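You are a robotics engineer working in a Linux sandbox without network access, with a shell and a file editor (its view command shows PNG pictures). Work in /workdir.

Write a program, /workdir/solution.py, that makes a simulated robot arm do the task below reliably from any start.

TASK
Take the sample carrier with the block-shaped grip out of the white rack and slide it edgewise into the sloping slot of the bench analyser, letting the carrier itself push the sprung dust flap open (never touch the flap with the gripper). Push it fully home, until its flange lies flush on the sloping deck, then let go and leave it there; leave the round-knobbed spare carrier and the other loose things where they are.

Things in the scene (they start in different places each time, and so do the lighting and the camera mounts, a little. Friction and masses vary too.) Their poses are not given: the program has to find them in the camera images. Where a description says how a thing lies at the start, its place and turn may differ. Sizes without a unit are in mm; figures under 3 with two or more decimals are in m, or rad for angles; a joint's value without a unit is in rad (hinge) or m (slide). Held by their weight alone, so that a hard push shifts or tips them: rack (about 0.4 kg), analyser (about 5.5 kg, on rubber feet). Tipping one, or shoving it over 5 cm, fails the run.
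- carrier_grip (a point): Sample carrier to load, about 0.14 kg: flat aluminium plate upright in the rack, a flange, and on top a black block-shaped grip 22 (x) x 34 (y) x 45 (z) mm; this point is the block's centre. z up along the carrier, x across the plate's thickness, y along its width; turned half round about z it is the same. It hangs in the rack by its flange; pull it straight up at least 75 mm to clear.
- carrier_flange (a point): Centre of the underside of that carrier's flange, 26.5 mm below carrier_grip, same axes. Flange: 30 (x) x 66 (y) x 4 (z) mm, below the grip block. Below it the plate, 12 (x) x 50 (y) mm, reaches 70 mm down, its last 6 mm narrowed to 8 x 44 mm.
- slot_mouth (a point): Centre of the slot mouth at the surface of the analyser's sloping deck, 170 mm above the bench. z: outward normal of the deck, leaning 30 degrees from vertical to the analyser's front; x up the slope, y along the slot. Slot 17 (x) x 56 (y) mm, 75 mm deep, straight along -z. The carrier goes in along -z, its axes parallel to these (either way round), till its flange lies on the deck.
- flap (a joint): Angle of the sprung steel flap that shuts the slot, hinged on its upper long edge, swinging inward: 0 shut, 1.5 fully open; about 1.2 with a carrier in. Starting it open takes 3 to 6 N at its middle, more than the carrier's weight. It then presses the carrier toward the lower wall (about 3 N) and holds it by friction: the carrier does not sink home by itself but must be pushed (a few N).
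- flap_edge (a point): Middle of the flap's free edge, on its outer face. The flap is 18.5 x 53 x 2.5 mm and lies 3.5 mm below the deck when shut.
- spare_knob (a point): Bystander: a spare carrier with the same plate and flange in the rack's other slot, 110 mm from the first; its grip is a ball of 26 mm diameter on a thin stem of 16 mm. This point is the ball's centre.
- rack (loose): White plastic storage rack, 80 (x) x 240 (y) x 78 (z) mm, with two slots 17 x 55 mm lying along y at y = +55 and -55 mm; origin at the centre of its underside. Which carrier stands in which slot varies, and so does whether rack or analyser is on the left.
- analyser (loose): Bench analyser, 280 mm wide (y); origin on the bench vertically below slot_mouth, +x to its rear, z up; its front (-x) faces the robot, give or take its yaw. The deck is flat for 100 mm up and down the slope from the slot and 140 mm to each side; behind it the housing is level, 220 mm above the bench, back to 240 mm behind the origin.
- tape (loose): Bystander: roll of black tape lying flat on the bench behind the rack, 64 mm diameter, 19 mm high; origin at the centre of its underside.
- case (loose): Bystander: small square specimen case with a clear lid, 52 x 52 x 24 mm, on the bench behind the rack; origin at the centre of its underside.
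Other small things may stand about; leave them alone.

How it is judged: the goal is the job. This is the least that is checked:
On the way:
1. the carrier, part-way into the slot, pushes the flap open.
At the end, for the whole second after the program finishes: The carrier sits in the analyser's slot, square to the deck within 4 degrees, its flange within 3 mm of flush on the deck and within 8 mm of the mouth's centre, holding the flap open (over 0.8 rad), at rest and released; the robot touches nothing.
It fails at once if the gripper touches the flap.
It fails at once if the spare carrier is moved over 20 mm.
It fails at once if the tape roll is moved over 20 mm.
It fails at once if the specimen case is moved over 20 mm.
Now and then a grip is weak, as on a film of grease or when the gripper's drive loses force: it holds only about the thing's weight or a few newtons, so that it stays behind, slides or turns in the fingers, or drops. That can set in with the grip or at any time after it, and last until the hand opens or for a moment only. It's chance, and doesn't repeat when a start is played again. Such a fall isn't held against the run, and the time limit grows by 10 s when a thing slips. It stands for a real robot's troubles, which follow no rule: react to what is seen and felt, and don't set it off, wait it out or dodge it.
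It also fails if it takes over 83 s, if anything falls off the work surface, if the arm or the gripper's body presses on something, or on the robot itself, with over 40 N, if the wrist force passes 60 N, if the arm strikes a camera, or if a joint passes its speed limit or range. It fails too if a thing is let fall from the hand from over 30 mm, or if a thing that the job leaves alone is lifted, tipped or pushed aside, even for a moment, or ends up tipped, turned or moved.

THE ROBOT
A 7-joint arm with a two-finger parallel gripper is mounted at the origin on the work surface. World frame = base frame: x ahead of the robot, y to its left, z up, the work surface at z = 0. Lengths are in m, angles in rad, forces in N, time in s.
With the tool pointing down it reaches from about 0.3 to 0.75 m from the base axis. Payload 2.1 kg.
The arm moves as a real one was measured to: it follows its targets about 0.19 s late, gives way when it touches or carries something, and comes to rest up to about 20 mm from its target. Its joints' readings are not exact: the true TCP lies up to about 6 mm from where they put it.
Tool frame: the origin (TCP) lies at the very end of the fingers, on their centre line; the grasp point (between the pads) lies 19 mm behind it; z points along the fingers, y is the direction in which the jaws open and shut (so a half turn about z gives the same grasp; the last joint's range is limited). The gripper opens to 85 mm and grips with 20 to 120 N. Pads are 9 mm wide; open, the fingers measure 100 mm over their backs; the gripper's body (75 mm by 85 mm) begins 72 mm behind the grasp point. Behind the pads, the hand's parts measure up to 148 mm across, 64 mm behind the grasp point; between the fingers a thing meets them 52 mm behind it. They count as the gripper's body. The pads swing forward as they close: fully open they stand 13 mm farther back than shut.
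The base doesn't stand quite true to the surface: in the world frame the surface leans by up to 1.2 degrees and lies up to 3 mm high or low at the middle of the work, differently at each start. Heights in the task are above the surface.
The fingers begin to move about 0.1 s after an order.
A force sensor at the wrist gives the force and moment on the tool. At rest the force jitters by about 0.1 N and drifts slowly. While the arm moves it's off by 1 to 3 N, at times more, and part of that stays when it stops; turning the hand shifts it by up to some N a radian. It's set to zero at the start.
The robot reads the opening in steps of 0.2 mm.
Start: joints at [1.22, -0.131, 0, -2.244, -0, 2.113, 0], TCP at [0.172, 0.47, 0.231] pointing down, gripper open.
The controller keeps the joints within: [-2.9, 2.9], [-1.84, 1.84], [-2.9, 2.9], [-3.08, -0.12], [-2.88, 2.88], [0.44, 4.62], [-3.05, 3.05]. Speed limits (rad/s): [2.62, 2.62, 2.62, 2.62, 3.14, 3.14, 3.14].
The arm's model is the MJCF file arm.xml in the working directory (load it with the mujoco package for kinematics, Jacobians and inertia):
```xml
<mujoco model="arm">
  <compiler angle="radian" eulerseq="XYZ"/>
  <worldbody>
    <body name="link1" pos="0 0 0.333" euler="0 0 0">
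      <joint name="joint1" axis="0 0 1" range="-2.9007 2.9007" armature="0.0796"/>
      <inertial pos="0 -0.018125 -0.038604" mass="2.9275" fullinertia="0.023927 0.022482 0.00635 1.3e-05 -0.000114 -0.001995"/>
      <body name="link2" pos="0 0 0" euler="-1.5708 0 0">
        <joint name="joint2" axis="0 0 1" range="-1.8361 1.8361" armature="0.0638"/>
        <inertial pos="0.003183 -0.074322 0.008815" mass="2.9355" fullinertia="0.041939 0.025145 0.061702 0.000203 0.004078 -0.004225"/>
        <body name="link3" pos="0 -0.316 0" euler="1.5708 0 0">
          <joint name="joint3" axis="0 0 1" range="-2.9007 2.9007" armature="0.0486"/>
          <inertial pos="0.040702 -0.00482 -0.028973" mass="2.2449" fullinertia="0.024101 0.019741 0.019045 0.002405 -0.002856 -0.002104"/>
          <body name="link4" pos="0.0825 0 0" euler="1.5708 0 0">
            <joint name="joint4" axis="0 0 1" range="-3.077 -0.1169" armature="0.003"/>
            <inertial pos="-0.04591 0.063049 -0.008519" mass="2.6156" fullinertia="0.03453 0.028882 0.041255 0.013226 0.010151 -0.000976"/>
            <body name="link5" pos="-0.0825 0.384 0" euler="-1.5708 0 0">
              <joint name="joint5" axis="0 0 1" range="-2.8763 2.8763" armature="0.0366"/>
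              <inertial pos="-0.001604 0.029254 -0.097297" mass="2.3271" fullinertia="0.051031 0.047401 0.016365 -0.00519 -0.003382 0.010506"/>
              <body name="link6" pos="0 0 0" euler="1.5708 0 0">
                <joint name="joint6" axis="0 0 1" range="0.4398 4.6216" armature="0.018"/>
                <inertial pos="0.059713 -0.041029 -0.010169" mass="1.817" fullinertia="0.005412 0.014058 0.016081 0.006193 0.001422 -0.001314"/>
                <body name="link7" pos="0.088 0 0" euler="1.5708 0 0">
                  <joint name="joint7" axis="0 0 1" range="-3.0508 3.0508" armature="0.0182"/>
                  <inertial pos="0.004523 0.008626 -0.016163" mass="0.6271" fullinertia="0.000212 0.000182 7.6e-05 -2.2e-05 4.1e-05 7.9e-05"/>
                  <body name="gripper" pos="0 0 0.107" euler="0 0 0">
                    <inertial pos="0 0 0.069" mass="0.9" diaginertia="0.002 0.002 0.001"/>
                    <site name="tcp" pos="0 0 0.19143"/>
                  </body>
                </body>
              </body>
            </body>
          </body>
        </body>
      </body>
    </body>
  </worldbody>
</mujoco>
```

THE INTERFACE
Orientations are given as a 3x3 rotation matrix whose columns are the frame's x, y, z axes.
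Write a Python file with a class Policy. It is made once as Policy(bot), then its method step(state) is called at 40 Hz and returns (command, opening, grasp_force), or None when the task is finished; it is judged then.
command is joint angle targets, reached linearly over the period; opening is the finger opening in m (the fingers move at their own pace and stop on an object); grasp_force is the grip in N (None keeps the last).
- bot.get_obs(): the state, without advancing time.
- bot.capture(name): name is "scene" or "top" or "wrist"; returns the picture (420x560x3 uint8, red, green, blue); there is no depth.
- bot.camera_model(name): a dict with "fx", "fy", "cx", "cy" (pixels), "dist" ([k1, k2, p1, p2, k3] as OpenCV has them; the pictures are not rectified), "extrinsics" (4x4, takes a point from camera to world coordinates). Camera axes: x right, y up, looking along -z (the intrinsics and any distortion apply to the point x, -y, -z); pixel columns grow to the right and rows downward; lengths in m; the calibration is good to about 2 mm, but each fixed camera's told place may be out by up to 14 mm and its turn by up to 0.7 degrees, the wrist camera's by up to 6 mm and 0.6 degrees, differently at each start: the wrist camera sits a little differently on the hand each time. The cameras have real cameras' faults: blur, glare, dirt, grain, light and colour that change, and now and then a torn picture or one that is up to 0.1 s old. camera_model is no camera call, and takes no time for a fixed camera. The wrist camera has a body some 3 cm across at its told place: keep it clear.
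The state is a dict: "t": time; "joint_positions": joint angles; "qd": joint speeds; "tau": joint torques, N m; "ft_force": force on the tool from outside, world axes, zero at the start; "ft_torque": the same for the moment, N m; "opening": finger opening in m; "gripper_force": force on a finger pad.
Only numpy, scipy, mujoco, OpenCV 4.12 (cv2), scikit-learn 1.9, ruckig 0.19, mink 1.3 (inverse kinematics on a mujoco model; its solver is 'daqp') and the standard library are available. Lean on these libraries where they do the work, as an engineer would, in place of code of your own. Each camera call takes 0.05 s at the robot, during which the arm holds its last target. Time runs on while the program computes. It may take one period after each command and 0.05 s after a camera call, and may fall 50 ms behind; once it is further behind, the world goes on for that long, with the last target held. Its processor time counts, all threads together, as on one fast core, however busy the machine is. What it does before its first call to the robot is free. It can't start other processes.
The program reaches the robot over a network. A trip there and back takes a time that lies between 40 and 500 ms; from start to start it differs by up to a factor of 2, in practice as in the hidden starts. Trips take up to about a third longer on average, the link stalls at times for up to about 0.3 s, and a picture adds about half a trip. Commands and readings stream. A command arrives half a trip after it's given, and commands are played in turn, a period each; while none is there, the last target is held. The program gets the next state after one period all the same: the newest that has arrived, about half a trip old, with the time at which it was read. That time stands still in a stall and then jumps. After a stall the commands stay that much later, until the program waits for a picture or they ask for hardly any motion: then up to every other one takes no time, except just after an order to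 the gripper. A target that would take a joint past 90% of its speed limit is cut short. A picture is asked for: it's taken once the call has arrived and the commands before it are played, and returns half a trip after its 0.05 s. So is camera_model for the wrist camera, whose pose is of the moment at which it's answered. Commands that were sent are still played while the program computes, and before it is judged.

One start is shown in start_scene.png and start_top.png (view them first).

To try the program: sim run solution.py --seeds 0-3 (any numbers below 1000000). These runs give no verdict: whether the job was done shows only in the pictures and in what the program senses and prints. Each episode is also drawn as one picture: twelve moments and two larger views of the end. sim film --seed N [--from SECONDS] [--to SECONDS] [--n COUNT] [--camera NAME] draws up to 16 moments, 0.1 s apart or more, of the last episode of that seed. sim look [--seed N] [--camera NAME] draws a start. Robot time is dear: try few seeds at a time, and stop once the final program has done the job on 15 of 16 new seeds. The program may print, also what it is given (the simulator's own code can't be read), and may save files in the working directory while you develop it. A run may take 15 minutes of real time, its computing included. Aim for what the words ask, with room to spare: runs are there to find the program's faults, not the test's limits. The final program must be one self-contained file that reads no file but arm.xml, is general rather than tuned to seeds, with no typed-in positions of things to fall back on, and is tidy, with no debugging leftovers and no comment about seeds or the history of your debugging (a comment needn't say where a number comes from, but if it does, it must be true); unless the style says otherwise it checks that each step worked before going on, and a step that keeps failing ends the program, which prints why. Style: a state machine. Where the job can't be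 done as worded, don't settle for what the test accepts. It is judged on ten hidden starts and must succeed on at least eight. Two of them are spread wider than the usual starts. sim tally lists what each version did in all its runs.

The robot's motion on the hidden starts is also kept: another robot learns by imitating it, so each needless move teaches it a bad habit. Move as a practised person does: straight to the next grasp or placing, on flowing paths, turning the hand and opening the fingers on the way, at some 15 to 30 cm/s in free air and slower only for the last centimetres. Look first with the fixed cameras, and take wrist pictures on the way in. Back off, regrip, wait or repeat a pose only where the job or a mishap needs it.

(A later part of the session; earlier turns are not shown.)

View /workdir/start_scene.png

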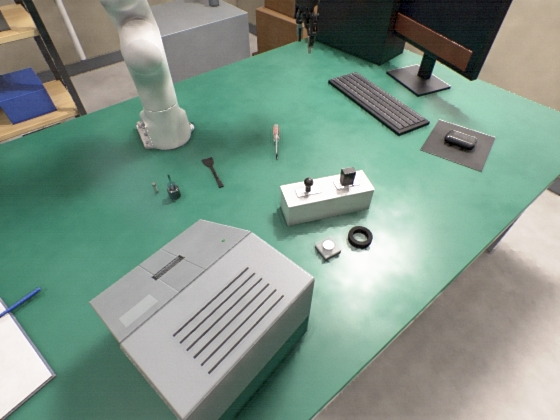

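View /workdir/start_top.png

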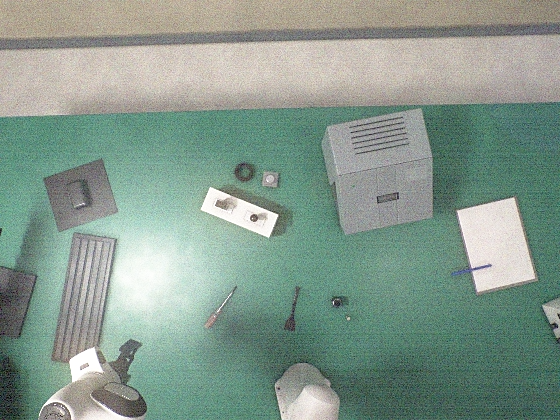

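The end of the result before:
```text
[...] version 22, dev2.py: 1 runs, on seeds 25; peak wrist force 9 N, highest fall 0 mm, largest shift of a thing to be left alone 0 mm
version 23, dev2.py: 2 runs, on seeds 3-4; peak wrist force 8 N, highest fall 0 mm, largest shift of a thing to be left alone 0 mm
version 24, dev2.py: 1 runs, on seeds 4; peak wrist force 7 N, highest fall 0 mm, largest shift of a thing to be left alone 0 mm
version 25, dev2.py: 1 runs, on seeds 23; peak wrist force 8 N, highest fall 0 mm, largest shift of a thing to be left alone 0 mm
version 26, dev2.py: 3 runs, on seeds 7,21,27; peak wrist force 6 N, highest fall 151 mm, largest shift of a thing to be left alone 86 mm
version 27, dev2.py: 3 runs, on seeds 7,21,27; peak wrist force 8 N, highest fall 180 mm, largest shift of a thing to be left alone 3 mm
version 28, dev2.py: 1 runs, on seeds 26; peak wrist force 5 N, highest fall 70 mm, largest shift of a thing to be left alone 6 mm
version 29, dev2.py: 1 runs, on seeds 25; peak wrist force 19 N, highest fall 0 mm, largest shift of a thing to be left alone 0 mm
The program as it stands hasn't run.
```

```bash
cd /workdir && sed -n 245,335p parts/d_policy.py; cat inj.sh parts/z_drop.py; sim --help
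```

```text
        carrier = mouth @ shift(x=across, z=PLATE_LENGTH - depth)
        return (carrier @ HALF_TURN if self.slanted() and mouth is self.slot else carrier) @ inv(self.held)

    def can_load(self, grip):
        """Whether the arm can make the stroke into the analyser with this grip, with some reach to spare."""
        slot = self.slot @ shift(x=-10 * MM) if grip is TOP_GRIP else self.slot @ HALF_TURN
        heights = (0, PLATE_LENGTH, PLATE_LENGTH + STANDOFF)
        return all(self.arm.posture(slot @ shift(z=z) @ grip) is not None for z in heights)

    def can_fetch(self, grasp, back):
        """Whether the hand can come in to a grasp on the bench from `back` away, and lift."""
        way = [grasp @ shift(z=-back), grasp, shift(z=LIFT) @ grasp]
        return self.clearance(way).min() > 8 * MM and all(self.arm.posture(T) is not None for T in way)

    def bench_grip(self, carrier):
        """A grip on a fallen carrier that also works at the slot, and how far back to start; or None."""
        return next(((grip, back) for back in (60 * MM, 35 * MM) for grip in BENCH_GRIPS
                     if self.can_fetch(carrier @ grip, back) and self.can_load(grip)), None)

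    def better_spot(self):
        """The fallen carrier's spot, turned about its middle so that it can be gripped for loading."""
        for turn in np.radians((90, -90, 135, -135, 180, 45, -45)):
            spot = self.spot @ shift(x=-10 * MM) @ pose(rotvec=UP * turn) @ shift(x=10 * MM)
            if (clutter(self.first_look, self.top_error @ spot) < 0.03
                    and self.can_fetch(spot @ LYING @ TURNING_GRIP, 60 * MM) and self.bench_grip(spot @ LYING)):
                return spot
        raise Failure("the fallen carrier lies where the hand can't get at it")

    def let_go(self):
        self.q = self.state["joint_positions"]
        self.opening, self.held = AJAR, None
        self.push, self.arm.load = np.zeros(3), np.zeros(3)
        yield from self.hold(0.3)

    # States

    def survey(self):
        """Find rack and analyser from above, and the wrist camera's true place from the fingers."""
        yield from self.hold(DT)
        top = self.first_look = self.look_from_above()
        self.slot, self.rack = find_analyser(top), find_rack(top)
        if self.slot is None or self.rack is None:
            return self.retry(self.survey, "the top camera doesn't show both rack and analyser")
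        self.side = max((RACK_SLOT_Y, -RACK_SLOT_Y), key=lambda y: blockiness(top, self.rack @ shift(y=y)))

        self.wrist = self.bot.camera_model("wrist")
        self.sense(self.bot.get_obs())
        told = inv(self.tool()) @ self.wrist["extrinsics"] @ FLIP
        picture = Picture(self.bot.capture("wrist"), self.wrist, told)
        hand, match = picture.locate(FINGERS, picture.nearer_and_farther(np.eye(4), (0, -2, 2, -4, 4, -6, 6)),
                                     (22, 22), (4, 4, 4, 0.3, 0.3, 0.3), keep=3, prior=np.eye(4))
        dbg('fingers', offset(np.eye(4), hand), match)
        if match["finger"] < 0.55:
            return self.retry(self.survey, "the wrist camera doesn't show the fingers")
        self.mount = inv(hand) @ told
        return self.approach

    def approach(self):
        """Go over the carrier in the rack and measure it."""
        self.opening, self.free = AJAR, True
        # The camera sits to one side of the hand; from here it has the whole rack in view.
        goal = self.rack @ shift(y=max(self.side, -35 * MM), z=0.10) @ TOP_GRIP
        yield from self.follow(self.sweep(self.path(), goal, UP, 50 * MM))
        picture = yield from self.look()
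        rough = self.rack
        if not self.measure_rack(picture):
            return self.retry(self.approach, "the wrist camera doesn't show the rack")
        if self.top_error is None:
            # The top camera's error is much the same everywhere on the bench.
            self.top_error = pose(rough[:3, 3] - self.rack[:3, 3])
            self.slot = inv(self.top_error) @ self.slot

        sides = (self.side, -self.side) if self.carrier is None else (self.side,)
        fits = {y: picture.locate(STANDING_CARRIER, [self.rack @ shift(y=y)], (4, 4), (2, 2, 0.5, 0.2, 0.2, 3))
                for y in sides}
        side = max(fits, key=lambda y: fits[y][1]["block"])
        carrier, match = fits[side]
        dbg('standing', offset(self.rack @ shift(y=side), carrier), [f[1] for f in fits.values()])
        if match["block"] < 0.5:
            return self.retry(self.approach if self.carrier is None else self.search,
                              "the carrier doesn't show in the rack")
        if side != self.side:
            self.side = side
            return self.retry(self.approach, "the block grip is in the other slot")
        self.carrier, self.place = carrier, "rack"
        self.grip = TOP_GRIP if self.can_load(TOP_GRIP) or not self.can_load(LEANING_GRIP) else LEANING_GRIP
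        return self.grasp

    def grasp(self):
        """Come down around the grip block, close on it and feel that the grip is firm."""
        goal = self.carrier @ self.grip
inj () 
{ 
    ( cat dev.py;
    echo "WHEN='$1';STEPS=$2;GAP=$3";
    cat parts/z_drop.py ) > dev2.py;
    sim run dev2.py --seeds $4 | grep -v -e ' rise ' -e 'fingers \[' -e ' standing' -e printed -e ' rack \[' | cut -c1-150
}
_P2=Policy
class Policy(_P2):
    k=None
    def step(s,st):
        r=super().step(st)
        if r is not None and s.k is None and s.held is not None:
            p=s.arm.tool(s.q)[:3,3];d=np.linalg.norm(p-s.slot[:3,3]);up=p[2]-s.carrier[2,3]
            if eval(WHEN): s.k=0
        if r is not None and s.k is not None:
            s.k+=1
            if s.k<STEPS: r=(r[0],GAP,r[2])
        return r
usage: sim [-h] {run,look,film,tally} ...

positional arguments:
  {run,look,film,tally}

options:
  -h, --help            show this help message and exit
```

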